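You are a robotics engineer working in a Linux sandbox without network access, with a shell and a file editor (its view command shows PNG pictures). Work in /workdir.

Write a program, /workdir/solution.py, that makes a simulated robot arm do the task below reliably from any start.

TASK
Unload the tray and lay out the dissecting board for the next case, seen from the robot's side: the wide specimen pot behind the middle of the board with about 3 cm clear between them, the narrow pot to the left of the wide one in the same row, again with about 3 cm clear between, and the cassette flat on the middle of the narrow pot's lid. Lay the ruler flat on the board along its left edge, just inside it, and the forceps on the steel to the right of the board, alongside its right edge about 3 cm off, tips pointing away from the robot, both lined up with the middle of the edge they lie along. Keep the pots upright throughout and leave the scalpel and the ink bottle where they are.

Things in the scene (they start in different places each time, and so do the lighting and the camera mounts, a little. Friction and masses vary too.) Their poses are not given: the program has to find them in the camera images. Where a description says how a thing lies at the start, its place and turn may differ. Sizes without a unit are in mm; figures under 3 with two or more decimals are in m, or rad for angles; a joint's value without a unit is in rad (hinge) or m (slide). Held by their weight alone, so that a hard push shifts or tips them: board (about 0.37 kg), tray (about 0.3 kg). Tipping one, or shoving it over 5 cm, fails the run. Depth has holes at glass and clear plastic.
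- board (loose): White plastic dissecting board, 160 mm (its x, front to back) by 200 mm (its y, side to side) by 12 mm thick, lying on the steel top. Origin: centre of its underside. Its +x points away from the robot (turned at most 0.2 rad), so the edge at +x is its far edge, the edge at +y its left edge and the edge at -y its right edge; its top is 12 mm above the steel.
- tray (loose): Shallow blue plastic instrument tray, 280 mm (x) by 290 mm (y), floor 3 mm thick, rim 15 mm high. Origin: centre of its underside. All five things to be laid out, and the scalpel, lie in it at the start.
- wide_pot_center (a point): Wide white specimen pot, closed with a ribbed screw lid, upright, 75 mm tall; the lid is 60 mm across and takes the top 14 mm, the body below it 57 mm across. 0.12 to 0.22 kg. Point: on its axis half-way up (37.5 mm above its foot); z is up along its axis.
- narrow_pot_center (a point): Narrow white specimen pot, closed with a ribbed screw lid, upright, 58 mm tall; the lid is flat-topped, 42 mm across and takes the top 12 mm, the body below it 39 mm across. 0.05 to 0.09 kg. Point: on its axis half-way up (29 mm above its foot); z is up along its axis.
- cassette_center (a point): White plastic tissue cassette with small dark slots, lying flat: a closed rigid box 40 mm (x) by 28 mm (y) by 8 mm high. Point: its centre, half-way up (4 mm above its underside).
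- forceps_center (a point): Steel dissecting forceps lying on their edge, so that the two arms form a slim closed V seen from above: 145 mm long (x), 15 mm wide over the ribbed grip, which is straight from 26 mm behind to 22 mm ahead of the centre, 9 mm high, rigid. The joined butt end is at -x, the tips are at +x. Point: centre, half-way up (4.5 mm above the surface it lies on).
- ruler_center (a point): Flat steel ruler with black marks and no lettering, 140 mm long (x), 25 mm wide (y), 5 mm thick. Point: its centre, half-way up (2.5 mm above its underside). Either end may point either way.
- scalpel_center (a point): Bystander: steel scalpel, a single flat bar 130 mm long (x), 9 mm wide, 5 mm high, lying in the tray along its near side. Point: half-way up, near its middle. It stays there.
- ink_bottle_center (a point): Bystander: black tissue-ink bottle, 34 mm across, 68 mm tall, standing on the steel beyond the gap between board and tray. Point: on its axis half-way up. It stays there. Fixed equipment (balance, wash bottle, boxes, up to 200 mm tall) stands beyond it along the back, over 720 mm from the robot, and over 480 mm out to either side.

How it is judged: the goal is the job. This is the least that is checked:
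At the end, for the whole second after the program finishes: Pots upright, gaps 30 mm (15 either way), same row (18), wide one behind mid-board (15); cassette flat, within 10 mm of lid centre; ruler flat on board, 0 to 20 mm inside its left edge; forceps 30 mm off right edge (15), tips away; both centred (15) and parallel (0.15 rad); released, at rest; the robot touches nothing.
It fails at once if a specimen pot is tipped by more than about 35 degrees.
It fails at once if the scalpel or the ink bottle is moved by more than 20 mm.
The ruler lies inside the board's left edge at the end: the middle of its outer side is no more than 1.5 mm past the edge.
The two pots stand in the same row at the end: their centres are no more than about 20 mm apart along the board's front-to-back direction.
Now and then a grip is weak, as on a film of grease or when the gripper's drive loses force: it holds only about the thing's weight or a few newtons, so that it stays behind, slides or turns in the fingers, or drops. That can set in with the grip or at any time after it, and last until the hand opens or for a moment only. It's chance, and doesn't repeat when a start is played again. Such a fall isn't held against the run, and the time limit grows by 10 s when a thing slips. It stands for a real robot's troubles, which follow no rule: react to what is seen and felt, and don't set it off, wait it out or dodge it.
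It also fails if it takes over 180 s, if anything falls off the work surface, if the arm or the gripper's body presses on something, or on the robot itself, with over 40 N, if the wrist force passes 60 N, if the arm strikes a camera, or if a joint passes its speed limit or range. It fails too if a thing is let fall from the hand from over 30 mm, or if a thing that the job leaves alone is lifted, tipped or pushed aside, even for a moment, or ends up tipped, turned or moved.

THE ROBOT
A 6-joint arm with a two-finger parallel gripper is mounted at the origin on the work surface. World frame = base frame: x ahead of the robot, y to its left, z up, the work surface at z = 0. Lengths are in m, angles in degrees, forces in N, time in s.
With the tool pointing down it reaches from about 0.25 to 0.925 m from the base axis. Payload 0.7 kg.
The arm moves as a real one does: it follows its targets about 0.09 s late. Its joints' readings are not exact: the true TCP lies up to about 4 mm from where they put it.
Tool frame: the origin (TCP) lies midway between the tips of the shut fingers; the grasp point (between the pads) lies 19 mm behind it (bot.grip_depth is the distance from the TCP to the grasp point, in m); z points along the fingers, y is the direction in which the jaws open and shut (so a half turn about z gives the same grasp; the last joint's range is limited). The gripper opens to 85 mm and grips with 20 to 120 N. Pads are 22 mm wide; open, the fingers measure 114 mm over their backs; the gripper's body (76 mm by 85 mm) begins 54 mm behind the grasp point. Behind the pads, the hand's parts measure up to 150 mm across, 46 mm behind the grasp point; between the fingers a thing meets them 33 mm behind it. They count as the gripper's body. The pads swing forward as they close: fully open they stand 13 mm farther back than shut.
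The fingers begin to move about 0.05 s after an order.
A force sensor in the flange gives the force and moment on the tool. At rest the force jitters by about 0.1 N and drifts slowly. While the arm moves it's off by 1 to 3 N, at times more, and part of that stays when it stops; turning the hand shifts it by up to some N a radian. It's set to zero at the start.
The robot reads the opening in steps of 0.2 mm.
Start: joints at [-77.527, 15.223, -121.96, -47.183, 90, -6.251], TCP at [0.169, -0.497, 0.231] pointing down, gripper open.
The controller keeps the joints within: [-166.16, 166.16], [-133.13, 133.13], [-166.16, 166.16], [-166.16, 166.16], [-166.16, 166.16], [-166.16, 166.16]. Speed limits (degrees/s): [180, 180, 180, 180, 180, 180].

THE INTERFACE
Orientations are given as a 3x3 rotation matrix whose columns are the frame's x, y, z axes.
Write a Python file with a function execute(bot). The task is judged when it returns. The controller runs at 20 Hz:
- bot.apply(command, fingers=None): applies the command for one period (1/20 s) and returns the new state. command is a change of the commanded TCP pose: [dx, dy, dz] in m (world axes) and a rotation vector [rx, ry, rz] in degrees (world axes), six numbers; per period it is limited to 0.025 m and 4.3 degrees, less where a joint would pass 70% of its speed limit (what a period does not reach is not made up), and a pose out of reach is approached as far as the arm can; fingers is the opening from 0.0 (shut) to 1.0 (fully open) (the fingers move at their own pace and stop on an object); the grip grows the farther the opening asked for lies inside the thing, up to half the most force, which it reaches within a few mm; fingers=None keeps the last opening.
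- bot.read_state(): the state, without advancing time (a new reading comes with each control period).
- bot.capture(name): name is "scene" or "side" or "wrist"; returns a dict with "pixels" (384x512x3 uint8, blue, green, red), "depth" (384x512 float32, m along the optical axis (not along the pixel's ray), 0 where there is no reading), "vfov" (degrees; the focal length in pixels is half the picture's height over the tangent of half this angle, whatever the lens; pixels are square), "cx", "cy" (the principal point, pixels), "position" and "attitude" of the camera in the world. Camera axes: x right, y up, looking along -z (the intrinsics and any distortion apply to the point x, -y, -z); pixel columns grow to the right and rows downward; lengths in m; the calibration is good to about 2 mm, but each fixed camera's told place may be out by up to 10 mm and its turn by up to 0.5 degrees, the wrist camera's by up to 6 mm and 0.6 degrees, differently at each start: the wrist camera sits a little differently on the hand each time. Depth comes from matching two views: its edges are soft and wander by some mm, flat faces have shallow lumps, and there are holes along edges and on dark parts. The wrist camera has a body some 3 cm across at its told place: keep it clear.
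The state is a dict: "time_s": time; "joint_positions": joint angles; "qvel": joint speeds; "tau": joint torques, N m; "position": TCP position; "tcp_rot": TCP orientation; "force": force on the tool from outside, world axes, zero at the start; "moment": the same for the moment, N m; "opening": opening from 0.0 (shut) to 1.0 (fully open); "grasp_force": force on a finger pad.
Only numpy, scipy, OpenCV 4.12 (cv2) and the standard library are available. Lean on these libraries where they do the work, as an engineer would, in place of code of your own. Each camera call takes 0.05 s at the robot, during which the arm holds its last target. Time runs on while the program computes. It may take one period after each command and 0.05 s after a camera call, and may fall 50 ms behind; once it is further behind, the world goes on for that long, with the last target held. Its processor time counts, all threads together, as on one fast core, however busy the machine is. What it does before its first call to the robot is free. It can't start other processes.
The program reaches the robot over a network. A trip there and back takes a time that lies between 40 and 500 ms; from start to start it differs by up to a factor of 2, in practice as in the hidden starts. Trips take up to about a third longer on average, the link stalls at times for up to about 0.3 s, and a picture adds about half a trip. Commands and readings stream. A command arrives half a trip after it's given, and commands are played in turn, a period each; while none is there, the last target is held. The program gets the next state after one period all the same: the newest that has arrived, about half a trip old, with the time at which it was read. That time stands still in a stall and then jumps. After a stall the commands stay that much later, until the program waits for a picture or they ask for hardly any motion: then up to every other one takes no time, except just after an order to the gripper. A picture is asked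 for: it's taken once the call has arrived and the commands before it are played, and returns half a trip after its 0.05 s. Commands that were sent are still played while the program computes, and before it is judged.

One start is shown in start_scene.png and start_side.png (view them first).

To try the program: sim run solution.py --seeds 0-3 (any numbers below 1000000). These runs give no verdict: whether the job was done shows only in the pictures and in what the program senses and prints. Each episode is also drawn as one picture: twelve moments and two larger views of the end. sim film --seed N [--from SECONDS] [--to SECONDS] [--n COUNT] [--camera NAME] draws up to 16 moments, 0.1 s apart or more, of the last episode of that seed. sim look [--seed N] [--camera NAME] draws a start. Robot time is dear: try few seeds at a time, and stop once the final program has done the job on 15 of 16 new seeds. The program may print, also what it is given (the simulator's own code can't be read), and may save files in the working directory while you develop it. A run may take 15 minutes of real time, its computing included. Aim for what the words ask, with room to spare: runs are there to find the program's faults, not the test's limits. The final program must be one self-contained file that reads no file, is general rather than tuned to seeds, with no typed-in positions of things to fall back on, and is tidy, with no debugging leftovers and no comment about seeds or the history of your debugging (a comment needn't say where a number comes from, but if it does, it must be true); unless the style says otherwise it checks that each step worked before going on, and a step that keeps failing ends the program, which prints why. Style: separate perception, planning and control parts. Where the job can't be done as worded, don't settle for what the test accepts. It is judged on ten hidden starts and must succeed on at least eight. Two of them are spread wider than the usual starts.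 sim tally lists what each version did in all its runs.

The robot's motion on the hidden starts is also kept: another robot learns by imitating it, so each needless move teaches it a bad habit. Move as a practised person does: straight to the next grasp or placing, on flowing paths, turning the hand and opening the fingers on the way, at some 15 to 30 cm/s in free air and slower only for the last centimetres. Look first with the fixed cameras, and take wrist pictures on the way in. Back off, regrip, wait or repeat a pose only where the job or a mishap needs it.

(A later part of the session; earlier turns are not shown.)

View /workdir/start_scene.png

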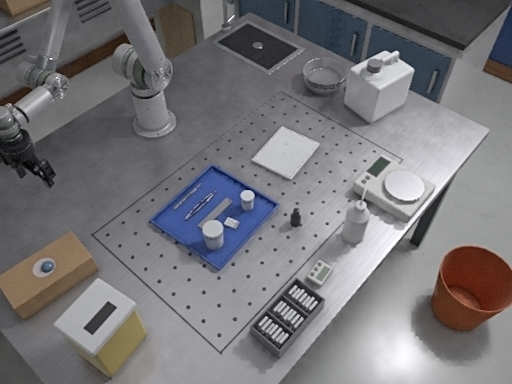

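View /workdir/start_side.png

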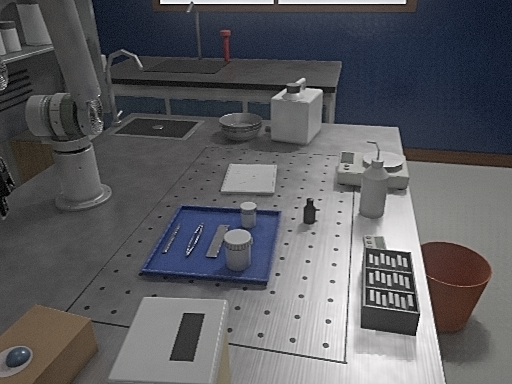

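```bash
cd /workdir; sed -n 1,620p solution.py
```

```bash
cd /workdir; sed -n 620,960p solution.py
```

```bash
cd /workdir; sed -n '960,$p' solution.py; awk 'length>120{print FILENAME": "FNR}' solution.py
```

```text
"""Unload the instrument tray and lay out the dissecting board.

The file has four parts: a model of the bench, perception (pictures to poses),
planning (poses to grasps and paths) and control (paths to commands, and the
job itself).  Units are metres, radians and seconds.  The tool always points
down, so a hand pose is the array (x, y, z, yaw), yaw being the heading of the
tool's x axis.
"""
from collections import deque
from dataclasses import dataclass, replace
from functools import cache
from itertools import product
from typing import NamedTuple

import cv2
import numpy as np
from scipy.interpolate import CubicSpline
from scipy.ndimage import gaussian_filter1d, maximum_filter1d
from scipy.spatial.transform import Rotation

cv2.setNumThreads(1)


class StepFailed(Exception):
    """A step cannot be done; the message says why."""


# =============================================================================
# MODEL
# =============================================================================

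PERIOD = 0.05
FULL_OPENING = 0.085
TRAY_FLOOR = 0.003
TRAY_WALL = 0.004
PAD_HALF_WIDTH = 0.011
GAP = 0.030     # asked for between pots, board and forceps


def wrap(angle, period=2 * np.pi):
    return (angle + period / 2) % period - period / 2


def rot2(angle):
    c, s = np.cos(angle), np.sin(angle)
    return np.array([[c, -s], [s, c]])


def pad_retraction(opening):
    """How far the fingertips stand behind the TCP, as they swing on their links."""
    link, offset = 0.057, 0.005
    return 0.94 * (np.sqrt(link**2 - offset**2) - np.sqrt(link**2 - (opening / 2 - offset)**2))


@dataclass(frozen=True)
class Shape:
    name: str
    length: float
    width: float
    height: float
    symmetry: float = np.pi     # the turn that leaves it looking the same; 0 if round

    @property
    def round(self):
        return self.symmetry == 0


BOARD = Shape("board", 0.160, 0.200, 0.012)
TRAY = Shape("tray", 0.280, 0.290, 0.015)
WIDE_POT = Shape("wide pot", 0.060, 0.060, 0.075, 0)
NARROW_POT = Shape("narrow pot", 0.042, 0.042, 0.058, 0)
CASSETTE = Shape("cassette", 0.040, 0.028, 0.008)
RULER = Shape("ruler", 0.140, 0.025, 0.005)
FORCEPS = Shape("forceps", 0.145, 0.015, 0.009, 2 * np.pi)
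SCALPEL = Shape("scalpel", 0.130, 0.009, 0.005)


@dataclass(frozen=True)
class Body:
    """A shape at a pose."""
    shape: Shape
    xy: np.ndarray
    yaw: float = 0.0
    z: float = 0.0                  # of the middle of its underside
    slope: tuple = (0.0, 0.0)       # of its top, along its own x and y

    @property
    def top(self):
        return self.z + self.shape.height

    @property
    def sag(self):
        """How far its lowest edge lies below the middle of its underside."""
        drop = np.abs(self.slope) * [self.shape.length / 2, self.shape.width / 2]
        return np.hypot(*drop) if self.shape.round else drop.sum()

    def to_world(self, local):
        return self.xy + np.asarray(local) @ rot2(self.yaw).T

    def to_local(self, xy):
        return (xy - self.xy) @ rot2(self.yaw)

    def covers(self, xy, grow=0.0):
        local, half = np.abs(self.to_local(xy)), np.array([self.shape.length, self.shape.width]) / 2 + grow
        if self.shape.round:
            return np.hypot(local[..., 0], local[..., 1]) < half[0]
        return (local[..., 0] < half[0]) & (local[..., 1] < half[1])

    def outline(self, grow=0.0):
        half = np.array([self.shape.length, self.shape.width]) / 2 + grow
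        if self.shape.round:
            turn = np.linspace(0, 2 * np.pi, 24, endpoint=False)
            return self.to_world(half * np.c_[np.cos(turn), np.sin(turn)])
        return self.to_world(half * [[1, 1], [-1, 1], [-1, -1], [1, -1]])


class HeightMap:
    """Heights above the steel on a grid over the workspace."""
    CELL = 0.002
    CORNER = np.array([0.1, -0.7])
    SIZE = (450, 700)

    def __init__(self, cells=None):
        self.cells = np.zeros(self.SIZE, np.float32) if cells is None else cells.copy()

    def index(self, xy):
        ij = np.rint((xy - self.CORNER) / self.CELL).astype(int)
        return ij[..., 0].clip(0, self.SIZE[0] - 1), ij[..., 1].clip(0, self.SIZE[1] - 1)

    def at(self, xy):
        return self.cells[self.index(xy)]

    def fill(self, outline, height):
        corners = np.rint((outline - self.CORNER)[:, ::-1] / self.CELL * 16).astype(np.int32)
        cv2.fillConvexPoly(self.cells, corners, float(height), shift=4)

    def points(self, path_xy, reach, stride=1):
        """The cells that stand above the steel within reach of a path, as x, y, z."""
        (i0, i1), (j0, j1) = self.index(np.array([path_xy.min(0) - reach, path_xy.max(0) + reach]))
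        patch = self.cells[i0:i1, j0:j1]
        if stride > 1:
            patch = cv2.dilate(patch, np.ones((stride, stride), np.uint8))
        i, j = np.nonzero(patch[::stride, ::stride])
        i, j = i * stride, j * stride
        return np.c_[self.CORNER + self.CELL * np.c_[i + i0, j + j0], patch[i, j]]


class Bench:
    """What is known of the work surface: the bodies on it and the fixed equipment."""

    def __init__(self, equipment):
        self.equipment = equipment
        self.bodies = {}
        self.set_aside = ()     # the shapes that are to wait on the board, out of the way
        self.row_pull = 0.0     # how far equipment forces the pots towards the board

    def __getitem__(self, shape):
        return self.bodies[shape]

    def put(self, body):
        self.bodies[body.shape] = body

    def put_down(self, body):
        """Record a body at rest; one that lies flat takes the known height of what it lies on."""
        support = float(self.heights(without=[body.shape]).at(body.xy))
        self.put(replace(body, z=support) if body.sag == 0 and abs(body.z - support) < 0.0035 else body)

    def bears(self, body):
        """Whether a body could be at rest where it is, rather than being part of something taller."""
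        below = self.heights(without=[body.shape]).at(np.vstack([body.outline(), body.xy]))
        return np.hypot(*body.slope) < 0.6 and -0.008 < body.z and body.z - body.sag < below.max() + 0.008

    def remove(self, shape):
        self.bodies.pop(shape, None)

    def heights(self, without=(), grow=0.0, equipment=False):
        heights = HeightMap()
        for body in sorted(self.bodies.values(), key=lambda b: (b.shape != TRAY, b.top)):
            if body.shape not in without:
                heights.fill(body.outline(grow), body.top + body.sag)
                if body.shape == TRAY:
                    heights.fill(body.outline(-TRAY_WALL - grow), TRAY_FLOOR)
        if equipment:
            np.maximum(heights.cells, self.equipment.cells, out=heights.cells)
        return heights


# =============================================================================
# PERCEPTION
# =============================================================================

MM = 0.001      # the cell of the top-down grids on which outlines are matched


def focal_length(shot):
    return shot["depth"].shape[0] / 2 / np.tan(np.radians(shot["vfov"]) / 2)


def camera_points(shot, stride=1):
    """The depth picture as points in the camera's frame, and which of them are real."""
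    depth = shot["depth"][::stride, ::stride]
    row, column = np.indices(depth.shape, np.float32) * stride
    focal = focal_length(shot)
    points = np.dstack([(column - shot["cx"]) / focal * depth, (shot["cy"] - row) / focal * depth, -depth])
    return points, depth > 0


def fit_plane(xy, z, bands):
    """Robust z = a x + b y + c, refitted on the points within each band in turn."""
    design = np.c_[xy, np.ones(len(z))]
    plane = np.array([0.0, 0.0, np.median(z)])
    for band in bands:
        near = np.abs(z - design @ plane) < band
        if near.sum() >= 10:
            plane = np.linalg.lstsq(design[near], z[near], rcond=None)[0]
    return plane


def levelling(plane):
    """The rotation that lays a fitted plane level."""
    return Rotation.from_rotvec([-plane[1], plane[0], 0]).as_matrix()


def draw_templates(shape):
    """Weights for matching a shape's top face, positive on it and negative around it.

    The first set tells shapes apart; the second gives less weight to the
    surround, so that a partly hidden thing is placed without bias.
    """
    margin, fine = 6, 4
    length, width = shape.length / MM, shape.width / MM
    size = np.array([2 * int(length / 2 + margin) + 1, 2 * int(width / 2 + margin) + 1])
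    x, y = (np.indices(size * fine) + 0.5) / fine - size[:, None, None] / 2
    if shape.round:
        inside = np.hypot(x, y) < length / 2
    else:
        inside = (np.abs(x) < length / 2) & (np.abs(y) < width / 2)
    if shape == FORCEPS:
        arm = np.interp(x, [-length / 2, -26, 22, length / 2], [1.0, width / 2 - 1, width / 2 - 1, 1.0])
        inside = (np.abs(x) < length / 2) & (np.abs(np.abs(y) - arm) < 1.75)
    if shape == TRAY:
        inside &= (np.abs(x) > length / 2 - TRAY_WALL / MM) | (np.abs(y) > width / 2 - TRAY_WALL / MM)
    face = cv2.resize(inside.astype(np.float32), tuple(size[::-1]), interpolation=cv2.INTER_AREA)
    around = (1 - face) * cv2.dilate(face, cv2.getStructuringElement(cv2.MORPH_ELLIPSE, (2 * margin + 1,) * 2))
    placing = (face - 0.3 * around) / (face + 0.3 * around).sum()
    return placing if shape == BOARD else (face / face.sum() - around / around.sum()) / 2, placing


TEMPLATES = {shape: draw_templates(shape)
             for shape in (BOARD, TRAY, WIDE_POT, NARROW_POT, CASSETTE, RULER, FORCEPS, SCALPEL)}


def top_down_grid(frame, half_size, cell=MM):
    """World xy of a grid laid out along a body's axes."""
    steps = np.ceil(np.asarray(half_size) / cell).astype(int)
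    x, y = np.mgrid[-steps[0]:steps[0] + 1, -steps[1]:steps[1] + 1] * cell
    return frame.to_world(np.dstack([x, y]))


def summit(scores):
    """Where a grid of scores peaks, between its cells, how high, and its least fall five cells away."""
    peak, top = np.array(np.unravel_index(scores.argmax(), scores.shape)), scores.max()

    def beside(cells):
        return scores[tuple((peak + cells * np.eye(2, dtype=int)).clip(0, len(scores) - 1).T)]

    slope, bend = (beside(1) - beside(-1)) / 2, 2 * top - beside(1) - beside(-1)
    shift = slope / (bend + 1e-9)
    return peak + shift, top + slope @ shift / 2, top - max(*beside(5), *beside(-5))


class Match(NamedTuple):
    body: Body
    score: float        # 1 for a perfect fit
    firmness: float     # small if the body could be shifted some way and fit as well


class Matcher:
    """Finds a shape in an evidence grid (+1 thing, -1 not, 0 unseen) laid out along a first guess."""

    def __init__(self, evidence, frame, cell=MM):
        self.evidence, self.frame, self.cell = evidence.astype(np.float32), frame, cell

    def scanner(self, template, centre, reach, step):
        """A function that gives, for a turn, the best match among the shifts within reach of centre."""
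        shrink = step / MM
        weights = cv2.resize(template, None, fx=1 / shrink, fy=1 / shrink, interpolation=cv2.INTER_AREA) * shrink**2
        source = cv2.GaussianBlur(self.evidence, (0, 0), 0.5 * step / self.cell)
        shifts = int(np.ceil(reach / step))
        size = np.array(weights.shape) + 2 * shifts

        @cache
        def scan(angle):
            linear = rot2(angle) * step / self.cell
            origin = (np.array(source.shape) - 1) / 2 + centre / self.cell - linear @ ((size - 1) / 2)
            patch = cv2.warpAffine(source, np.c_[linear[::-1, ::-1], origin[::-1]], tuple(size[::-1]),
                                   flags=cv2.INTER_LINEAR | cv2.WARP_INVERSE_MAP)
            scores = cv2.matchTemplate(patch, weights, cv2.TM_CCORR)
            peak, score, firmness = summit(scores)
            xy = self.frame.to_world(centre + rot2(angle) @ ((peak - shifts) * step))
            return Match(replace(self.frame, xy=xy, yaw=self.frame.yaw + angle), score, firmness)
        return scan

    def coarse(self, reach, turn):
        """The best match among all shifts within reach and all turns within turn."""
        shape = self.frame.shape
        scan = self.scanner(TEMPLATES[shape][0], np.zeros(2), reach, 0.004 if shape in (BOARD, TRAY) else 0.0025)
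        spacing = (0.008 if shape == TRAY else 0.012) / shape.length
        count = 0 if shape.round else int(round(turn / spacing))
        return max((scan(k * spacing) for k in range(-count, count + 1)), key=lambda match: match.score)

    def fine(self, body):
        """The best match close to a body."""
        scan = self.scanner(TEMPLATES[body.shape][1], self.frame.to_local(body.xy), 0.012, MM)
        angle, spacing, k = body.yaw - self.frame.yaw, 0.0015 / body.shape.length, 0
        for direction in () if body.shape.round else (1, -1):
            while abs(k) < 10 and scan(angle + (k + direction) * spacing).score > scan(angle + k * spacing).score:
                k += direction
        return scan(angle + k * spacing)


class View:
    """A picture with its depth as world points."""

    def __init__(self, shot, position, attitude, scale):
        self.shot, self.position, self.attitude = shot, position, attitude
        points, self.valid = camera_points(shot)
        self.points = (points @ (scale * attitude.T) + position).astype(np.float32)

    def sample(self, image, xy, z):
        """An image's values where the world points (xy, z) appear; NaN outside the picture."""
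        rays = (xy - self.position[:2]) @ self.attitude[:2] + np.multiply.outer(z - self.position[2], self.attitude[2])
        zoom = focal_length(self.shot) / np.maximum(-rays[..., 2], 1e-3)
        column = (self.shot["cx"] + zoom * rays[..., 0]).astype(np.float32)
        row = (self.shot["cy"] - zoom * rays[..., 1]).astype(np.float32)
        return cv2.remap(image, column, row, cv2.INTER_LINEAR, borderValue=(np.nan,) * 3)

    def solid_points(self, max_jump):
        """The points seen, without those that float along the edges where the depth jumps."""
        jump = cv2.morphologyEx(cv2.medianBlur(self.shot["depth"], 3), cv2.MORPH_GRADIENT, np.ones((3, 3), np.uint8))
        return self.points[self.valid & (jump < max_jump)]

    def seen_points(self):
        return np.where(self.valid[..., None], self.points, np.float32(np.nan))


def fixed_view(shot):
    """The view of a fixed camera, with its tilt and depth scale corrected on the steel top."""
    points, valid = camera_points(shot, 4)
    position, attitude = np.array(shot["position"]), np.array(shot["attitude"])
    world = points[valid] @ attitude.T + position
    steel = world[in_work_area(world) & (np.abs(world[:, 2]) < 0.05)]
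    plane = fit_plane(steel[:, :2] - position[:2], steel[:, 2], (0.02, 0.012, 0.008, 0.008))
    return View(shot, position, levelling(plane) @ attitude, position[2] / (position[2] - plane[2]))


def in_work_area(points):
    return (points[..., 0] > 0.15) & (points[..., 0] < 0.78) & (np.abs(points[..., 1]) < 0.52)


def first_look(scene_shot, side_shot):
    """A rough bench from the fixed cameras: the tray, the board and whatever else stands up."""
    views = [fixed_view(scene_shot), fixed_view(side_shot)]
    tray = find_tray(views[0])
    on_tray = HeightMap()
    on_tray.fill(tray.outline(0.025), 1)

    equipment = HeightMap()
    for view in views:
        points = view.solid_points(0.025)
        points = points[(points[:, 2] > 0.032) & (points[:, 2] < 0.215) & (points[:, 0] > 0.22)]
        points = points[on_tray.at(points[:, :2]) == 0]
        np.maximum.at(equipment.cells, equipment.index(points[:, :2]), points[:, 2])
    equipment.cells = cv2.dilate(equipment.cells, cv2.getStructuringElement(cv2.MORPH_ELLIPSE, (11, 11)))

    frame, cell = Body(BOARD, np.array([0.47, 0.0])), 0.004
    grid = top_down_grid(frame, (0.3, 0.52), cell)
    evidence = np.zeros(grid.shape[:2], np.float32)
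    for view in views:
        height = view.sample(view.seen_points(), grid, BOARD.height)[..., 2]
        evidence += np.where(height < 0.03, np.clip(2 * height / BOARD.height - 1, -1.5, 1.5), 0) / len(views)
    evidence[on_tray.at(grid) > 0] = -1
    board, score, _ = Matcher(evidence, frame, cell).coarse(0.44, 0.24)
    if score < 0.2:
        raise StepFailed("the fixed cameras do not show the board")

    bench = Bench(equipment)
    bench.put(tray)
    bench.put(board)
    return bench


def find_tray(view):
    """The tray as the largest blue patch low on the work area."""
    b, _, r = cv2.split(cv2.blur(view.shot["pixels"], (3, 3)).astype(np.float32))
    blue = ((b - r) / (b + r + 10) > 0.17) & view.valid
    blue &= in_work_area(view.points) & (np.abs(view.points[..., 2]) < 0.035)
    blue = cv2.morphologyEx(blue.astype(np.uint8), cv2.MORPH_CLOSE, np.ones((3, 3), np.uint8))
    count, labels, stats, _ = cv2.connectedComponentsWithStats(blue)
    if count < 2 or stats[1:, cv2.CC_STAT_AREA].max() < 1000:
        raise StepFailed("the scene camera does not show the tray")
    patch = (labels == 1 + stats[1:, cv2.CC_STAT_AREA].argmax()) & view.valid
    centre, _, angle = cv2.minAreaRect(view.points[patch][:, :2].copy())
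    return Body(TRAY, np.array(centre), wrap(np.radians(angle), np.pi / 2))


def densest(values, spread=0.0005):
    """The value that most of the samples share."""
    if len(values) < 20:
        raise StepFailed("the wrist camera does not show the fingers")
    counts, edges = np.histogram(values, np.arange(values.min() - 0.002, values.max() + 0.002, 0.0001))
    peak = edges[gaussian_filter1d(counts.astype(float), spread / 0.0001).argmax()]
    return values[np.abs(values - peak) < 2 * spread].mean()


class WristCamera:
    """The wrist camera's true place on the hand, from one picture at rest with the hand open.

    The steel top gives its tilt; three flat faces of each finger give its
    offset, its roll and the scale of its depth.
    """
    SHOULDER_HEIGHT = 0.0617    # behind the TCP, of the plane of a finger's sloping shoulder at the pad's face
    SHOULDER_SLOPE = 0.33

    def __init__(self, shot, state):
        hand_position, hand = np.array(state["position"]), np.array(state["tcp_rot"])
        self.told_offset = hand.T @ (shot["position"] - hand_position)
        self.told_turn = hand.T @ shot["attitude"]
        points, valid = camera_points(shot)

        world = points[::3, ::3][valid[::3, ::3]] @ shot["attitude"].T + shot["position"]
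        steel = world[np.abs(world[:, 2]) < 0.015]
        plane = fit_plane(steel[:, :2], steel[:, 2], (0.006, 0.003, 0.002, 0.002))
        turn = hand.T @ levelling(plane) @ shot["attitude"]

        tool = points[valid & (shot["depth"] < 0.2)] @ turn.T + self.told_offset
        fronts, inners, shoulders = zip(*(self.finger_faces(tool, side) for side in (-1, 1)))
        gap = inners[1] - inners[0]
        roll = Rotation.from_rotvec([0, 0, (fronts[1] - fronts[0]) / gap]).as_matrix()
        self.scale = FULL_OPENING * state["opening"] / gap
        self.turn = roll @ turn
        seen = np.array([np.mean(fronts), np.mean(inners), densest(np.concatenate(shoulders))])
        self.offset = [PAD_HALF_WIDTH, 0, -self.SHOULDER_HEIGHT] - self.scale * roll @ (seen - self.told_offset)

    def finger_faces(self, tool, side):
        """x of one pad's front face, y of its inner face, and z samples of the shoulder's plane."""
        x, y, z = tool.T
        pad = (np.abs(x) < 0.02) & (np.abs(side * y - FULL_OPENING / 2 - 0.003) < 0.012) & (np.abs(z + 0.033) < 0.012)
        inner = densest(y[pad])
        outward = side * (y - inner)
        front = densest(x[pad & (outward > 0.002) & (outward < 0.006)])
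        shoulder_z = z + self.SHOULDER_SLOPE * outward
        shoulder = (outward > 0.010) & (outward < 0.019) & (x < front - 0.0055) & (x > front - 0.017)
        return front, inner, shoulder_z[shoulder & (np.abs(shoulder_z + self.SHOULDER_HEIGHT) < 0.01)]

    def view(self, shot, opening, bench):
        hand = shot["attitude"] @ self.told_turn.T
        hand_position = shot["position"] - hand @ self.told_offset
        return WristView(shot, self, hand_position, hand, opening, bench)


class WristView(View):
    """A wrist picture, levelled on the known surfaces and with the hand masked out."""

    def __init__(self, shot, camera, hand_position, hand, opening, bench):
        super().__init__(shot, hand_position + hand @ camera.offset, hand @ camera.turn, camera.scale)
        self.bench = bench

        x, y, z = np.moveaxis((self.points - hand_position.astype(np.float32)) @ hand.astype(np.float32), -1, 0)
        height = -z - pad_retraction(opening)
        aside = np.abs(y) - opening / 2
        fingers = (np.abs(x) < 0.014) & (aside > -0.001) & (aside < 0.02) & (height > 0.001)
        links = (np.abs(x) < 0.045) & (np.abs(y) < 0.085) & (height > 0.034)
        own = cv2.morphologyEx((self.valid & (fingers | links)).astype(np.uint8), cv2.MORPH_OPEN, np.ones((2, 2)))
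        self.valid &= cv2.dilate(own, np.ones((9, 9), np.uint8)) == 0

        points = self.points[::4, ::4][self.valid[::4, ::4]]
        support = bench.heights().at(points[:, :2])
        low = (support <= BOARD.height) & (np.abs(points[:, 2] - support) < 0.008)
        plane = fit_plane(points[low, :2] - hand_position[:2], (points[:, 2] - support)[low], (0.004, 0.002, 0.0015))
        self.points[..., 2] -= (self.points[..., :2] - hand_position[:2]) @ plane[:2] + plane[2]
        self.height_error = plane[2]        # of the arm's readings, at this place
        self.position = self.position - [0, 0, plane[2]]
        self.hand = np.r_[hand_position - [0, 0, plane[2]], np.arctan2(hand[1, 0], hand[0, 0])]
        self.seen = self.seen_points()

    def locate_tray(self, guess):
        """The tray, by its rim."""
        grid = top_down_grid(guess, (0.19, 0.195), 0.002)
        height = self.sample(self.seen, grid, TRAY.height)[..., 2]
        evidence = np.where(height < TRAY.height + 0.008, np.clip((height - 0.01) / 0.002, -1, 1), 0)
        matcher = Matcher(evidence, guess, 0.002)
        tray, score, _ = matcher.fine(matcher.coarse(0.035, 0.08).body)
        return tray if score > 0.3 else None

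    def locate_board(self, guess, reach, turn):
        """The board, if enough of its edges are in view to fix it in both directions."""
        grid = top_down_grid(guess, np.array([BOARD.length, BOARD.width]) / 2 + reach + 0.02)
        points = self.sample(self.seen, grid, BOARD.height)
        height = points[..., 2]
        evidence = np.where(height < BOARD.height + 0.008, np.clip((height - BOARD.height / 2) / 0.003, -1, 1), 0)
        others = self.bench.heights(without=[BOARD], grow=0.005).at(grid) > 0
        evidence[others & (evidence > 0)] = 0
        matcher = Matcher(evidence, guess)
        board, _, firmness = matcher.fine(matcher.coarse(reach, turn).body)
        return board if firmness > 0.004 else None

    def refine_equipment(self, held=None):
        """Sharpen the fixed cameras' map of the equipment wherever this view sees it or the steel beside it."""
        equipment = self.bench.equipment
        fringe = HeightMap(cv2.dilate(equipment.cells, np.ones((15, 15), np.uint8)))
        points = self.solid_points(0.006)[::2]
        known = fringe.at(points[:, :2])
        points = points[(known > 0) & (points[:, 2] < known + 0.015)]
        by_fingers = (np.abs((points[:, :2] - self.hand[:2]) @ rot2(self.hand[3])) < [0.025, 0.08]).all(1)
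        points = points[~by_fingers | (points[:, 2] < self.hand[2] - 0.012)]
        points = points[(self.bench.heights(grow=0.012).at(points[:, :2]) == 0) | (points[:, 2] < 0.002)]
        if held is not None:
            points = points[~held.covers(points[:, :2], 0.012) | (points[:, 2] < held.z - held.sag - 0.01)]
        equipment.cells[equipment.index(points[:, :2])] = 0
        points = points[points[:, 2] > 0.01]
        np.maximum.at(equipment.cells, equipment.index(points[:, :2]), points[:, 2])

    def locate(self, guess, reach, turn, min_score=0.35):
        """A thing within reach and turn of a guess, lying or held, or None.

        It is first sought among all that rises above the known surfaces, then
        matched again on a thin slice through its measured top.
        """
        shape = guess.shape
        cell = MM if reach < 0.05 else 2 * MM
        half = np.array([shape.length, shape.width]) / 2
        half = half + half[::-1] * min(turn, 1.0) + reach + 0.012
        grid = top_down_grid(guess, half, cell)
        points = self.sample(self.seen, grid, guess.top)
        support = self.bench.heights(without=[shape], grow=0.004, equipment=True)
        rise = points[..., 2] - support.at(np.nan_to_num(points[..., :2]))
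        evidence = np.clip((rise - (shape.height - 0.009 if shape.round else 0.0028)) / 0.0015, -1, 1)
        evidence[np.isnan(rise) | ((evidence < 0) & (points[..., 2] > guess.top + 0.015))] = 0
        body, score, _ = Matcher(evidence, guess, cell).coarse(reach, turn)
        on_it = (evidence > 0.5) & body.covers(grid)
        if score < 0.6 * min_score or not on_it.any():
            return None
        parallax = np.median(points[on_it][:, :2] - grid[on_it], axis=0)
        body = self.measure_top(replace(body, xy=body.xy + parallax), points[on_it])
        if body is None:
            return None

        grid = top_down_grid(body, np.array([shape.length, shape.width]) / 2 + 0.025)
        top = body.top + body.to_local(grid) @ body.slope
        points = self.sample(self.seen, grid, top)
        above = points[..., 2] - top
        depth = 0.005 if shape.round else np.clip(0.5 * (body.top - support.at(body.xy)), 0.0025, 0.012)
        evidence = np.where(above < 0.008, np.clip((above + depth) / 0.0015, -1, 1), 0)
        body, score, _ = Matcher(evidence, body).fine(body)
        body = self.measure_top(body, points[evidence > 0.5]) if score > min_score else None
        if body is not None and shape == FORCEPS and self.butt_evidence(body) < -0.25:
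            body = replace(body, yaw=body.yaw + np.pi, slope=tuple(-np.array(body.slope)))
        return body

    @staticmethod
    def measure_top(body, points):
        """The body with its height and slope fitted to the points on its top face."""
        shape = body.shape
        points = points[body.covers(points[:, :2], 0 if shape == FORCEPS else -0.003)]
        if len(points) < 15:
            return None
        local, z = body.to_local(points[:, :2]), points[:, 2]
        if shape.width < 0.02:
            local = local * [1, 0]
        plane = fit_plane(local, z, (0.05, 0.006, 0.003))
        if shape == FORCEPS:        # soft depth edges leave only the crests of the thin arms at full height
            plane[2] += np.percentile(z - local @ plane[:2] - plane[2], 92)
        drop = np.abs(plane[:2]) * [shape.length / 2, shape.width / 2]
        return replace(body, z=plane[2] - shape.height, slope=tuple(np.where(drop > 0.002, plane[:2], 0)))

    def butt_evidence(self, forceps):
        """Positive if the forceps' butt is at their -x end: it is solid where the tips have a slit."""
        grey = cv2.cvtColor(self.shot["pixels"], cv2.COLOR_BGR2GRAY).astype(np.float32)
        along, across = np.mgrid[0.003:0.0115:0.0005, -0.004:0.0041:0.0005]
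        solidity = []
        for end in (-1, 1):
            local = np.dstack([end * (FORCEPS.length / 2 - along), across])
            xy, top = forceps.to_world(local), forceps.top + local @ forceps.slope
            below = top - self.sample(self.seen, xy, top)[..., 2]
            if np.isfinite(below).mean() < 0.6:
                return 0.0
            bulk = np.nanmean(np.clip(1 - below / FORCEPS.height, 0, 1))
            shade = self.sample(grey, xy, top)
            flanks = np.minimum(np.maximum.accumulate(shade, 1), np.maximum.accumulate(shade[:, ::-1], 1)[:, ::-1])
            slit = np.mean(((flanks - shade) / (flanks + 10))[:, 4:-4].max(1))
            solidity.append(bulk - slit)
        return solidity[0] - solidity[1]


def take_stock(view, bench):
    """Find the tray and what lies in it, from a wrist view of the whole tray."""
    tray = view.locate_tray(bench[TRAY])
    if tray is None:
        raise StepFailed("the wrist camera does not show the tray")
    bench.put(tray)
    for shape in (WIDE_POT, NARROW_POT, RULER, CASSETTE, SCALPEL, FORCEPS):
        guess, reach, turn = Body(shape, tray.xy, tray.yaw + np.pi / 2, TRAY_FLOOR), 0.125, np.pi / 2
        if shape == SCALPEL:
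            guess, reach, turn = replace(guess, xy=tray.to_world([-0.11, 0])), 0.045, 0.4
        body = view.locate(guess, reach, turn)
        if body is not None:
            bench.put_down(body)


# =============================================================================
# PLANNING
# =============================================================================

RULER_INSET = 0.006
MAX_ROW_PULL = 0.020
WAITING_PLACES = {WIDE_POT: (0, -0.06), NARROW_POT: (0, 0.07), CASSETTE: (-0.04, 0.01)}     # on the board

POT_GRIP_DEPTH = 0.019      # of the fingertips below the top of a lid
TIP_CLEARANCE = 0.001       # of the fingertips above the surface that a flat thing lies on
```

```text
TIP_CLEARANCE = 0.001       # of the fingertips above the surface that a flat thing lies on
SET_DOWN_GAP = 0.0005
LOOK_HEIGHT = 0.05          # of the TCP above a grasp, for the picture on the way in
HOVER_HEIGHT = 0.025        # of a held thing above its place, for the picture on the way in
SURVEY_HEIGHT = 0.245

SPEED, POT_SPEED, VERTICAL_SPEED, TURN_SPEED = 0.27, 0.22, 0.2, 1.35
MIN_RADIUS = 0.345          # the elbow folds to its limit a little inside this
WRIST_RANGE = np.radians(160)
MAX_JOINT_STEP = np.radians(5.6)
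MAX_TURN_STEP = np.radians(4.1)


def goal_of(shape, bench):
    """Where a thing belongs."""
    board = bench[BOARD]
    row = BOARD.length / 2 + GAP + WIDE_POT.width / 2
    if shape in bench.set_aside:
        return Body(shape, board.to_world(WAITING_PLACES[shape]), board.yaw, BOARD.height)
    if shape == CASSETTE:
        return Body(shape, bench[NARROW_POT].xy, board.yaw, NARROW_POT.height)
    x, y, z = {
        WIDE_POT: (row - bench.row_pull / 2, 0, 0),
        NARROW_POT: (row - bench.row_pull, WIDE_POT.width / 2 + GAP + NARROW_POT.width / 2, 0),
        RULER: (0, BOARD.width / 2 - RULER_INSET - RULER.width / 2, BOARD.height),
        FORCEPS: (0, -BOARD.width / 2 - GAP - FORCEPS.width / 2, 0),
    }[shape]
    if shape == FORCEPS:        # a tray standing very close must leave room for a finger
        to_tray = (np.abs(bench[TRAY].to_local(board.to_world([x, y]))) - [TRAY.length / 2, TRAY.width / 2]).max()
        y += np.clip(0.031 - to_tray, 0, 0.006)
    return Body(shape, board.to_world([x, y]), board.yaw, z)


def order_of_work(bench):
    """Pots first, as they stand in the hand's way, and of them the one that goes farther from the tray."""
    tray_on_left = bench[TRAY].xy[1] > bench[BOARD].xy[1]
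    pots = (WIDE_POT, NARROW_POT) if tray_on_left else (NARROW_POT, WIDE_POT)
    return (*pots, CASSETTE, RULER, FORCEPS)


def crowded_pot_places(bench):
    """The pots' places that equipment reaches into, or nearly."""
    goals = [goal_of(shape, bench) for shape in (WIDE_POT, NARROW_POT)]
    return [goal.xy for goal in goals if goal.covers(bench.equipment.points(goal.xy[None], 0.04)[:, :2], 0.002).any()]


def fit_row(bench):
    """Draw the pots towards the board by no more than the equipment behind them demands.

    The wide pot goes half as far as the narrow one, which at most brings their near sides about flush.
    """
    while crowded_pot_places(bench) and bench.row_pull < MAX_ROW_PULL:
        bench.row_pull += MM


def misplacement(body, bench):
    """How far a thing is from where it belongs, as a share of what is let pass."""
    goal = goal_of(body.shape, bench)
    along, across = goal.to_local(body.xy)
    errors = [along / 0.007, across / (0.005 if body.shape == RULER else 0.007),
              (body.z - goal.z) / 0.004, body.sag / 0.004]
    if body.shape in (RULER, FORCEPS):
        errors.append(wrap(body.yaw - goal.yaw, body.shape.symmetry) / 0.07)
    return np.abs(errors).max()


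def into_hand(body, hand):
    """A body's pose relative to the hand."""
    return replace(body, xy=(body.xy - hand[:2]) @ rot2(hand[3]), yaw=body.yaw - hand[3], z=body.z - hand[2])


def out_of_hand(held, hand):
    return replace(held, xy=hand[:2] + rot2(hand[3]) @ held.xy, yaw=held.yaw + hand[3], z=held.z + hand[2])


def joint_angles(poses):
    """Base, shoulder, elbow, wrist pitch and wrist roll for hand poses, from the arm's link lengths."""
    upper, fore, radial_offset, side_offset, height_offset = 0.4626, 0.3442, 0.1664, 0.0572, 0.0376
    x, y, z, yaw = np.transpose(poses)
    radius = np.hypot(x, y)
    base = np.arctan2(y, x) - np.arcsin(side_offset / radius)
    out, up = np.sqrt(radius**2 - side_offset**2) - radial_offset, z - height_offset
    elbow = np.arccos(np.clip((out**2 + up**2 - upper**2 - fore**2) / (2 * upper * fore), -1, 1))
    shoulder = np.arctan2(out, up) - np.arctan2(fore * np.sin(elbow), upper + fore * np.cos(elbow))
    return np.transpose([base, shoulder, elbow, shoulder + elbow, base - yaw])


def reachable_yaws(xy, yaw, step):
    """The headings yaw + k step that the wrist can take at a place."""
    base = joint_angles([*xy, 0, 0])[0]
    nearest, count = base + wrap(yaw - base, step), int(np.pi / step) + 1
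    yaws = nearest + step * np.arange(-count, count + 1)
    return yaws[np.abs(yaws - base) < WRIST_RANGE]


def hand_boxes(opening, held=None):
    """The hand and its load as boxes open at the top: middle x, half length, half width, underside."""
    tip, half = pad_retraction(opening), opening / 2
    boxes = [(0, PAD_HALF_WIDTH, half + 0.008, tip),            # pads
             (0, PAD_HALF_WIDTH, half + 0.015, tip + 0.012),    # backs of the fingers
             (0, 0.020, half + 0.020, tip + 0.039),             # inner knuckles
             (0, 0.015, half + 0.034, tip + 0.043),             # outer knuckles
             (0, 0.020, max(half + 0.034, 0.066), 0.067),       # links
             (0, 0.043, 0.043, 0.073),                          # body
             (0.065, 0.033, 0.033, 0.120)]                      # camera
    if held is not None:
        corners = held.outline()
        boxes.append((held.xy[0], np.ptp(corners[:, 0]) / 2, np.abs(corners[:, 1]).max(), held.z - held.sag))
    return boxes


def box_distances(points, pose, boxes):
    """For each box at a hand pose, its horizontal distance to each point."""
    x, y = ((points[:, :2] - pose[:2]) @ rot2(pose[3])).T
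    middle, half_x, half_y, _ = np.array(boxes).T[..., None]
    return np.maximum(np.abs(x - middle) - half_x, np.abs(y) - half_y)


def clearance(points, pose, opening):
    """Sideways room for the hand on a straight way down to a pose."""
    boxes = hand_boxes(opening)
    undersides = pose[2] + np.array(boxes)[:, 3]
    undersides[1:] -= 0.006
    points = points[points[:, 2] > undersides.min()]
    return box_distances(points, pose, boxes)[points[:, 2] > undersides[:, None]].min(initial=1.0)


def safe_height(points, pose, boxes, side, above):
    """The lowest TCP height at which the boxes keep these margins from the points and the tray's floor."""
    tops = np.where(box_distances(points, pose, boxes) < side, points[:, 2], 0).max(1, initial=TRAY_FLOOR)
    return (tops - np.array(boxes)[:, 3]).max() + above


class HandPlan(NamedTuple):
    pose: np.ndarray
    opening: float      # of the fingers around the thing
    width: float        # of the thing between them
    room: float = 0.0   # between the hand and whatever else is there


def roomiest(options, bench, shape, ignoring=()):
    """The best of some (cost, HandPlan) options, once the want of room for the hand is added to the cost."""
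    places = np.array([plan.pose[:2] for _, plan in options])
    points = bench.heights(without=[shape, *ignoring], equipment=True).points(places, 0.125)
    wanted = 0.014 if shape.round else 0.005
    best_cost, best = np.inf, None
    for cost, plan in sorted(options, key=lambda option: option[0]):
        if cost >= best_cost:
            break
        room = clearance(points, plan.pose, plan.opening)
        cost += 3 * max(0, 1 - room / wanted) + 20 * (room < 0.001)
        if cost < best_cost:
            best_cost, best = cost, plan._replace(room=room)
    return best


def openings_around(shape, width):
    """Finger openings with their costs: an easy one, and one for tight places."""
    easy, tight = (0.020, 0.012) if shape.round else (0.015, 0.008)
    return (width + easy, 0.0), (width + tight, 0.8)


def laying_yaws(held, goal):
    """The hand's headings at which a held thing lies as it should."""
    step = {CASSETTE: np.pi / 2}.get(held.shape, held.shape.symmetry)
    if held.shape.round:
        return reachable_yaws(goal.xy, goal.yaw, np.pi / 12)
    return reachable_yaws(goal.xy, goal.yaw - held.yaw, step)


def turn_cost(start, end):
    """The turn between two headings, plus a little for ending with the camera towards the robot."""
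    return np.abs(end - start) + 0.6 * np.maximum(np.abs(end) - np.pi / 2, 0)


def ways_to_hold(body, hand):
    """The ways to hold a thing: place, heading of the hand, step between equal headings, width and cost."""
    shape = body.shape
    if shape.round:
        return [(body.xy, hand[3], np.pi / 12, shape.width, 0.0)]
    if shape == CASSETTE:
        return [(body.xy + rot2(body.yaw + turn) @ [shift, 0], body.yaw + turn, np.pi, width, cost + 80 * abs(shift))
                for turn, width, cost in ((0, shape.width, 0.0), (np.pi / 2, shape.length, 0.5))
                for shift in (0, -0.01, 0.01)]
    return [(body.to_world([shift, 0]), body.yaw, np.pi, shape.width, 80 * abs(shift))
            for shift in (0, -0.012, 0.012, -0.03, 0.03)]


def plan_grasp(body, bench, hand, ignoring=()):
    """The grasp that has room for the fingers and needs the least turning, now and on the way to the goal."""
    shape, goal = body.shape, goal_of(body.shape, bench)
    support = bench.heights(without=[shape, *ignoring])
    options = []
    for xy, heading, step, width, hold_cost in ways_to_hold(body, hand):
        if shape.round:
            tips = body.top - POT_GRIP_DEPTH
        else:
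            underside = body.z + body.to_local(xy) @ body.slope
            tips = np.clip(support.at(xy), underside, underside + 0.003) + TIP_CLEARANCE
        for yaw in reachable_yaws(xy, heading, step):
            pose = np.r_[xy, tips - pad_retraction(width), yaw]
            held = into_hand(body, pose)
            turning = turn_cost(hand[3], yaw) + turn_cost(yaw, laying_yaws(held, goal)).min(initial=100)
            lean_left = abs((rot2(held.yaw) @ body.slope)[0])       # the jaws right a lean only across themselves
            options += [(turning + 10 * lean_left + hold_cost + opening_cost, HandPlan(pose, opening, width))
                        for opening, opening_cost in openings_around(shape, width)]
    return roomiest(options, bench, shape, ignoring)


def pots_in_the_way(shape, bench, hand):
    """The pots that must go before the hand can get at a flat thing that has fallen beside them."""
    choices = [(), (WIDE_POT,)]
    if shape == CASSETTE:
        choices += [(NARROW_POT,), (WIDE_POT, NARROW_POT)]
    for pots in choices:
        if plan_grasp(bench[shape], bench, hand, pots).room > 0.001:
            return pots
    return ()


def plan_release(held, width, bench, hand):
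    """The hand's pose that sets a held thing on its goal, with room to open and little turning."""
    goal = goal_of(held.shape, bench)
    z = max(goal.z - held.z + min(held.sag, 0.012), goal.z - pad_retraction(width)) + SET_DOWN_GAP
    foot = held.to_world(np.array(held.slope) * held.shape.height)
    options = []
    for yaw in laying_yaws(held, goal):
        pose = np.r_[goal.xy - rot2(yaw) @ foot, z, yaw]
        cost = turn_cost(hand[3], yaw)
        if held.shape.round:        # jaws across the row leave the board in the camera's view
            cost += 2 * abs(wrap(yaw - goal.yaw - np.pi / 2, np.pi))
        options += [(cost + extra, HandPlan(pose, opening, width))
                    for opening, extra in openings_around(held.shape, width)]
    if not options:
        raise StepFailed(f"the wrist cannot turn the {held.shape.name} the right way")
    return roomiest(options, bench, held.shape)


def raised(pose, rise, bench, opening, held=None):
    """A pose lifted by rise, or by more if something there needs it."""
    points = bench.heights(equipment=True).points(pose[None, :2], 0.13, 2)
    lowest = safe_height(points, pose, hand_boxes(opening, held), 0.004, 0.012)
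    return np.r_[pose[:2], max(pose[2] + rise, lowest), pose[3]]


def survey_pose(bench):
    """Above the tray's far half, with the camera on the side away from the board."""
    tray = bench[TRAY]
    side = np.sign(tray.xy[1] - bench[BOARD].xy[1])
    return np.r_[tray.to_world([0.06, side * 0.005]), SURVEY_HEIGHT, tray.yaw + side * np.pi / 2]


def viewing_pose(xy, height, hand):
    """A pose that has a place in the wrist camera's view, turned as little as may be."""
    xy = xy * max(1, MIN_RADIUS / np.linalg.norm(xy))
    yaws = reachable_yaws(xy, hand[3], np.pi / 12)
    return np.r_[xy, height, yaws[np.abs(yaws - hand[3]).argmin()]]


def ease(distance, speed, ramp_in, ramp_out):
    """Progress from 0 to 1 per period, with soft ramps that shorten for short moves."""
    ramps = (ramp_in + ramp_out) / 2
    shorten = min(1, (distance / (speed * ramps))**0.4)
    if shorten < 0.05:
        return np.array([0.0, 1.0])
    duration = max(distance / speed + ramps * shorten, 2 * ramps * shorten)
    steps = int(np.ceil(duration / PERIOD))
    time = (np.arange(steps) + 0.5) / steps * duration
    phase = np.minimum(time / ramp_in, (duration - time) / ramp_out) / shorten
    rate = np.sin(np.pi / 2 * phase.clip(0, 1))**2
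    return np.r_[0, np.cumsum(rate) / rate.sum()]


def plan_route(start, end, heights, boxes, margins, keep_low):
    """A way across the bench, as poses whose z is the lowest safe height.

    It bows out around the robot's base and, if it is to keep low, around tall things rather than over them.
    """
    line = end[:2] - start[:2]
    length = np.linalg.norm(line)
    share = np.linspace(0, 1, int(length / 0.012 + abs(end[3] - start[3]) / 0.15) + 3)
    inner_limit = min(MIN_RADIUS, np.hypot(*start[:2]), np.hypot(*end[:2])) - 0.002
    best_cost, best = np.inf, None
    for bow, side, skew in product((0, 0.03, 0.06, 0.09, 0.13), (1, -1), (0, 1, -1) if keep_low else (0,)):
        if bow == 0 and (side, skew) != (1, 0):
            continue
        aside = side * bow * 4 * share * (1 - share) * (1 + skew * (2 * share - 1))
        route = start + np.outer(share, end - start)
        route[:, :2] += np.outer(aside, [-line[1], line[0]]) / max(length, 0.15)
        cost = np.linalg.norm(np.diff(route[:, :2], axis=0), axis=1).sum()
        if cost >= best_cost or np.hypot(route[:, 0], route[:, 1]).min() < inner_limit:
            continue
        points = heights.points(route[:, :2], 0.125, 3)
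        points = points[points[:, 2] > TRAY_FLOOR + 0.001]
        route[:, 2] = [safe_height(points, pose, boxes, *margins) for pose in route]
        cost += (1.5 if keep_low else 0.7) * max(0, route[:, 2].max() - max(start[2], end[2]) - 0.02)
        if cost < best_cost:
            best_cost, best = cost, route
    if best is None:
        raise StepFailed("no way across stays clear of the robot's base")
    return best


def plan_path(start, end, bench, opening, held=None, final=False):
    """One flowing move, a pose per period: the rise, the way across and the descent overlap as far as is safe.

    A final move, onto a grasp or a surface, ends slowly and may pass close to things.
    """
    close = final and np.linalg.norm(end[:2] - start[:2]) < 0.06
    margins = (0.003, 0.008) if close else (0.014, 0.021)
    keep_low = held is not None and held.shape.round
    route = plan_route(start, end, bench.heights(equipment=True), hand_boxes(opening, held), margins, keep_low)
    floor = maximum_filter1d(route[:, 2], 3)
    if close:
        floor = np.minimum(floor, start[2] - 0.004)
    share = np.linspace(0, 1, len(route))
    length, turn = np.linalg.norm(np.diff(route[:, :2], axis=0), axis=1).sum(), abs(end[3] - start[3])
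    sweep = length + 0.07 * turn
    cruise = max(start[2], end[2], floor.max() + (0.004 if keep_low or close else 0.01))

    speed = POT_SPEED if keep_low else SPEED
    across = ease(max(length, turn * speed / TURN_SPEED), speed, 0.5, 0.55)
    up = (cruise - start[2]) * ease(cruise - start[2], VERTICAL_SPEED, 0.5, 0.45)
    down = (cruise - end[2]) * ease(cruise - end[2], VERTICAL_SPEED, 0.45, 1.0 if final else 0.5)
    ticks = np.arange(len(up) + len(across) + len(down))

    def delayed(profile, delay):
        return profile[(ticks - delay).clip(0, len(profile) - 1)]

    def is_safe(progress, z):
        under_way = (progress * sweep > 0.001) & ((1 - progress) * sweep > 0.001)
        return (z >= np.interp(progress, share, floor))[under_way].all()

    z = start[2] + delayed(up, 0)
    set_off = next(delay for delay in range(len(up) + 1) if is_safe(delayed(across, delay), z))
    progress = delayed(across, set_off)
    arrival = set_off + len(across)
    sink = next(delay for delay in range(max(0, len(up) // 2, arrival - len(down)), len(ticks))
                if is_safe(progress, z - delayed(down, delay)))
    path = CubicSpline(share, route)(progress)
    path[:, 2] = z - delayed(down, sink)
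```

```text
    path[:, 2] = z - delayed(down, sink)
    return within_speed_limits(path[:max(arrival, sink + len(down), len(up))])


def within_speed_limits(path):
    """The path, slowed if a joint or the hand's turn would go too fast."""
    excess = max(np.abs(np.diff(joint_angles(path), axis=0)).max() / MAX_JOINT_STEP,
                 np.abs(np.diff(path[:, 3])).max() / MAX_TURN_STEP)
    if excess <= 1:
        return path
    return resample(path, np.linspace(0, len(path) - 1, int(np.ceil((len(path) - 1) * excess)) + 1))


def resample(path, ticks):
    return np.transpose([np.interp(ticks, np.arange(len(path)), column) for column in path.T])


# =============================================================================
# CONTROL
# =============================================================================

SQUEEZE = 0.010             # how far inside a thing the fingers are sent
PAD_GIVE = 0.0025           # how much narrower a thing reads when it is gripped
FIRM_GRIP = 15.0
CONTACT_FORCE = 9.0
ATTEMPTS = 5


class LoadLost(Exception):
    """The thing being carried has left the fingers."""


class Arm:
    """Streams paths to the robot and watches the wrist force and the fingers."""

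    def __init__(self, bot):
        self.bot = bot
        self.state = bot.read_state()
        self.height_error = 0.0         # the arm's reading of z, less the true height above the steel
        self.opening = FULL_OPENING     # as last ordered
        self.gripped = None             # the width of the thing held, if any
        self.lost_at = None             # the hand's pose when it last lost a thing
        self.forces = deque(maxlen=10)
        self.pose = self.measured()     # as last commanded

    def measured(self):
        axis = np.asarray(self.state["tcp_rot"])[:, 0]
        base = np.radians(self.state["joint_positions"][0])
        yaw = base + wrap(np.arctan2(axis[1], axis[0]) - base)
        return np.r_[self.state["position"] - np.array([0, 0, self.height_error]), yaw]

    def width(self):
        return self.state["opening"] * FULL_OPENING

    def step(self, pose):
        change = pose - self.pose
        command = np.r_[change[:3], 0, 0, np.degrees(change[3])]
        self.state = self.bot.apply(command, float(np.clip(self.opening / FULL_OPENING, 0, 1)))
        self.pose = pose.copy()
        self.forces.append(self.state["force"][2])

    def hold(self, periods):
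        for _ in range(periods):
            self.step(self.pose)

    def follow(self, path, opening=None, guarded=False):
        """Play a path; false if a guarded move met something and stopped there.

        The fingers go to the given opening once the hand is clear of its start.
        If the load is lost on the way, the hand brakes and LoadLost is raised.
        """
        for tick, pose in enumerate(path[1:], 1):
            if opening is not None and (np.linalg.norm(pose[:3] - path[0, :3]) > 0.04 or 3 * tick > 2 * len(path)):
                self.opening = opening
            self.step(pose)
            if guarded and self.forces[-1] - np.median(self.forces) > CONTACT_FORCE:
                self.step(np.r_[self.pose[:2], min(self.measured()[2] + 0.0005, self.pose[2] + 0.02), self.pose[3]])
                self.hold(2)
                return False
            if self.load_gone():
                for pose in resample(path, tick + np.cumsum(np.linspace(1, 0, 8)[1:-1])):
                    self.step(pose)
                raise LoadLost
        return True

    def load_gone(self):
        """Whether the fingers have closed on nothing; notes where the hand was then."""
        if self.gripped is None or self.width() > self.opening + 0.002:
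            return False
        self.gripped, self.lost_at = None, self.measured()
        return True

    def grip(self, width):
        """Close on a thing; true if it is between the fingers and firmly held."""
        self.opening = width - SQUEEZE
        deadline = self.state["time_s"] + 1.2
        while self.state["time_s"] < deadline and self.width() > self.opening + 0.001:
            before = self.width()
            self.hold(1)
            if self.state["grasp_force"] > FIRM_GRIP and abs(self.width() - before) < 0.0005:
                if abs(self.width() + PAD_GIVE - width) > 0.005:
                    return False
                self.gripped = self.width() + PAD_GIVE
                self.opening = self.gripped - SQUEEZE
                self.pose[2] = self.measured()[2]       # the arm comes to rest a little above its target
                return True
        return False

    def release(self, opening):
        self.gripped, self.opening = None, opening
        self.hold(4)

    def reopen(self, opening):
        """Open, and wait until the readings show it."""
        self.release(opening)
        for _ in range(20):
            if self.width() > opening - 0.002:
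                break
            self.hold(1)

    def take_bearings(self, view):
        """Take over a view's measure of the height; start afresh from the readings if the arm fell short."""
        self.pose[2] -= view.height_error - self.height_error
        self.height_error = view.height_error
        if np.linalg.norm(view.hand[:3] - self.pose[:3]) > 0.006:
            self.hold(8)
            if np.linalg.norm(self.measured()[:3] - self.pose[:3]) > 0.003:
                self.pose = self.measured()


class Job:
    """The steps of the task, each checked before the next."""

    def __init__(self, bot):
        self.bot = bot
        self.arm = Arm(bot)
        self.camera = WristCamera(bot.capture("wrist"), self.arm.state)
        self.bench = first_look(bot.capture("scene"), bot.capture("side"))
        self.board_looks = 0        # wrist pictures that have fixed the board
        self.disturbed = False      # by a mishap, so that things may not be where they were last seen

    def run(self):
        self.move(survey_pose(self.bench))
        take_stock(self.look(), self.bench)
        order = order_of_work(self.bench)
        for shape in order:
            if shape not in self.bench.bodies:
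                self.search(Body(shape, self.bench[TRAY].xy, self.bench[TRAY].yaw + np.pi / 2))
        for shape in order:
            if shape == CASSETTE:
                for pot in self.strays(order[:2]):
                    self.lay(pot)
            self.lay(shape)
        for _ in range(ATTEMPTS):
            strays = self.inspect()
            if not strays:
                return
            for shape in strays:
                self.lay(shape)
        raise StepFailed("the layout does not stay as it was laid")

    def path_to(self, end, opening, held, final):
        widest = self.arm.gripped or max(self.arm.opening, opening or 0)
        return plan_path(self.arm.pose, end, self.bench, widest, held, final)

    def move(self, end, opening=None, held=None):
        self.arm.follow(self.path_to(end, opening, held, final=False), opening)

    def close_in(self, plan, shape, held=None):
        """The last move onto a grasp or a place, watching the force; it creeps where it may touch something."""
        if plan.room < -0.01:
            raise StepFailed(f"there is no room for the fingers around the {shape.name}")
        opening = plan.opening if held is None else None
        path = self.path_to(plan.pose, opening, held, final=True)
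        if plan.room < 0:
            path = resample(path, np.linspace(0, len(path) - 1, 5 * len(path)))
        return self.arm.follow(path, opening, guarded=True)

    def look(self):
        shot = self.bot.capture("wrist")
        self.arm.state = self.bot.read_state()
        view = self.camera.view(shot, self.arm.gripped or self.arm.width(), self.bench)
        self.arm.take_bearings(view)
        return view

    def look_at(self, xy, height):
        self.move(raised(viewing_pose(xy, height, self.arm.pose), 0, self.bench, FULL_OPENING), FULL_OPENING)
        return self.look()

    def mishap(self, text):
        print(f"{self.arm.state['time_s']:.1f} s: {text}")
        self.disturbed = True

    def lay(self, shape):
        """Bring one thing to its place, starting over after each mishap."""
        tries = 0
        while not self.board_looks or misplacement(self.bench[shape], self.bench) > 1:
            if tries == ATTEMPTS:
                raise StepFailed(f"the {shape.name} is not in its place after {ATTEMPTS} tries")
            tries += 1
            if self.disturbed and not shape.round and not self.bench.set_aside and self.dig_out(shape):
                continue
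            held = self.pick(shape)
            if held is not None:
                self.place(held)

    def dig_out(self, shape):
        """If pots keep the hand from a thing, stand them on the board, fetch it and put them back."""
        pots = pots_in_the_way(shape, self.bench, self.arm.pose)
        if not pots:
            return False
        self.mishap(f"the {shape.name} lies too close to the pots")
        self.bench.set_aside = (*pots, CASSETTE) if NARROW_POT in pots else pots
        for each in (*pots, shape):
            self.lay(each)
        self.bench.set_aside = ()
        for pot in pots:
            self.lay(pot)
        return True

    def strays(self, shapes):
        """Those of the laid things that are clearly out of place."""
        return [shape for shape in shapes if misplacement(self.bench[shape], self.bench) > 1.3]

    def pick(self, shape):
        """Grasp a thing; returns its pose in the hand, or None if the grasp failed."""
        grasp = plan_grasp(self.bench[shape], self.bench, self.arm.pose)
        if self.disturbed or not shape.round:
            self.move(raised(grasp.pose, LOOK_HEIGHT, self.bench, grasp.opening), grasp.opening)
            if not self.find_again(self.bench[shape], self.look()):
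                return None
            grasp = plan_grasp(self.bench[shape], self.bench, self.arm.pose)
            self.arm.opening = grasp.opening
        if not self.close_in(grasp, shape) and self.arm.pose[2] > grasp.pose[2] + 0.002:
            self.mishap(f"the fingers met something on the way to the {shape.name}")
            return None
        for _ in range(2):
            if self.arm.grip(grasp.width):
                held = into_hand(self.bench[shape], self.arm.pose)
                self.bench.remove(shape)
                return held
            self.mishap(f"no firm grip on the {shape.name}")
            between_pads = abs(self.arm.width() - grasp.width) < 0.004
            self.arm.reopen(grasp.opening)
            if not between_pads:
                break
        return None

    def place(self, held):
        """Carry a held thing to its place and let go; afterwards the bench knows where it lies."""
        arm, shape = self.arm, held.shape
        hover = plan_release(held, arm.gripped, self.bench, arm.pose).pose
        if not self.board_looks:        # from here, on the way, the camera takes in a corner of the board
            hover[:2] = goal_of(WIDE_POT, self.bench).xy + rot2(hover[3]) @ [0.035, 0]
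        try:
            view = self.carry_and_look(raised(hover, HOVER_HEIGHT, self.bench, arm.gripped, held), held)
            held = self.measure_in_hand(held, view)
            self.measure_place(held, view)
            release = plan_release(held, arm.gripped, self.bench, arm.pose)
            self.close_in(release, shape, held)
        except LoadLost:
            self.mishap(f"the {shape.name} slipped from the fingers")
            self.search(out_of_hand(held, arm.lost_at))
            return
        arm.release(release.opening)
        self.find_again(replace(goal_of(shape, self.bench), yaw=held.yaw + arm.pose[3]), self.look())

    def carry_and_look(self, pose, held):
        self.move(pose, held=held)
        view = self.look()
        if self.arm.load_gone():
            raise LoadLost
        view.refine_equipment(out_of_hand(held, view.hand))
        return view

    @staticmethod
    def measure_in_hand(held, view):
        """How a thing sits in the hand now; its height stays as gripped unless it is seen to have slid."""
        seen = view.locate(out_of_hand(held, view.hand), 0.02, 0.1, min_score=0.22)
        if seen is None:
            return held
        seen = into_hand(seen, view.hand)
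        slid = seen.sag > 0 or abs(seen.z - held.z) > (0.0025 if held.shape == FORCEPS else 0.0012)
        return seen if slid else replace(seen, z=held.z)

    def measure_place(self, held, view):
        """Measure what a thing's place depends on, with a further look only where this view leaves doubt."""
        arm, bench, first = self.arm, self.bench, not self.board_looks
        if held.shape != CASSETTE and not self.measure_board(view) and first:
            if not self.measure_board(self.carry_and_look(viewing_pose(bench[BOARD].xy, 0.14, arm.pose), held)):
                raise StepFailed("the wrist camera does not show the board's edges")

        crowded = crowded_pot_places(bench) if first else []
        release = plan_release(held, arm.gripped, bench, arm.pose)
        if clearance(bench.equipment.points(release.pose[None, :2], 0.125), release.pose, release.opening) < 0.002:
            crowded = crowded or [release.pose[:2]]
        if crowded:
            behind_camera = crowded[-1] - rot2(arm.pose[3]) @ [0.05, 0]
            pose = viewing_pose(behind_camera, arm.pose[2], arm.pose)
            self.carry_and_look(raised(pose, 0.01, bench, arm.gripped, held), held)
        if first:
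            fit_row(bench)
            if bench.row_pull > 0:
                print(f"Equipment stands in the pots' row: the narrow pot goes {bench.row_pull / MM:.0f} mm and"
                      f" the wide pot {bench.row_pull / 2 / MM:.0f} mm nearer the board than asked.")

    def measure_board(self, view):
        """Average a view's measure of the board with the earlier ones, unless the board has moved."""
        known = self.bench[BOARD]
        seen = view.locate_board(known, *((0.012, 0.0) if self.board_looks else (0.036, 0.15)))
        if seen is None:
            return False
        self.board_looks = self.board_looks + 1 if np.linalg.norm(seen.xy - known.xy) < 0.006 else 1
        share = 1 / self.board_looks
        self.bench.put(replace(known, xy=known.xy + share * (seen.xy - known.xy),
                               yaw=known.yaw + share * (seen.yaw - known.yaw)))
        return True

    def find_again(self, guess, view):
        """Record where a thing lies; false if it was not near the guess and had to be searched for."""
        body = view.locate(guess, 0.02, 0.25, min_score=0.3)
        if body is not None:
            self.bench.put_down(body)
            return True
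        self.mishap(f"the {guess.shape.name} is not where it was expected")
        self.search(guess)
        return False

    def search(self, guess):
        """Look for a thing around the place where it was last known to be, from higher and higher."""
        below = float(self.bench.heights(without=[guess.shape]).at(guess.xy))
        self.bench.put(replace(guess, z=below, slope=(0.0, 0.0)))       # to be kept clear of meanwhile
        guess = replace(guess, z=TRAY_FLOOR, slope=(0.0, 0.0))
        ahead = rot2(self.arm.pose[3]) @ [0.12, 0]
        for shift, height, reach in ((0, 0.15, 0.1), (0, 0.26, 0.2), (1, 0.26, 0.2), (-1, 0.26, 0.2)):
            around = replace(guess, xy=guess.xy + shift * ahead)
            view = self.look_at(around.xy, height)
            body = view.locate(around, reach, np.pi / 2)
            if body is not None and self.bench.bears(body):
                self.bench.put_down(body)
                if guess.shape == WIDE_POT:     # heavy enough to have pushed its neighbour
                    self.check_narrow_pot(view)
                view.refine_equipment()
                return
        raise StepFailed(f"the {guess.shape.name} is not to be seen the right way up; it may have fallen over")

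    def check_narrow_pot(self, view):
        pot = view.locate(self.bench[NARROW_POT], 0.03, 0) if NARROW_POT in self.bench.bodies else None
        if pot is not None and abs(pot.z - self.bench[NARROW_POT].z) < 0.004:
            self.bench.put_down(pot)

    def inspect(self):
        """Draw back above the finished layout and name the things that are out of place."""
        view = self.look_at(self.bench[BOARD].to_world([0.065, -0.05]), SURVEY_HEIGHT)
        self.measure_board(view)
        shapes = (WIDE_POT, CASSETTE, RULER, FORCEPS)       # the cassette stands for the pot under it
        for shape in shapes:
            self.find_again(self.bench[shape], view)
        return self.strays(shapes)


def execute(bot):
    try:
        Job(bot).run()
        print("The board is laid out.")
    except StepFailed as failure:
        print(f"Stopped: {failure}.")
```

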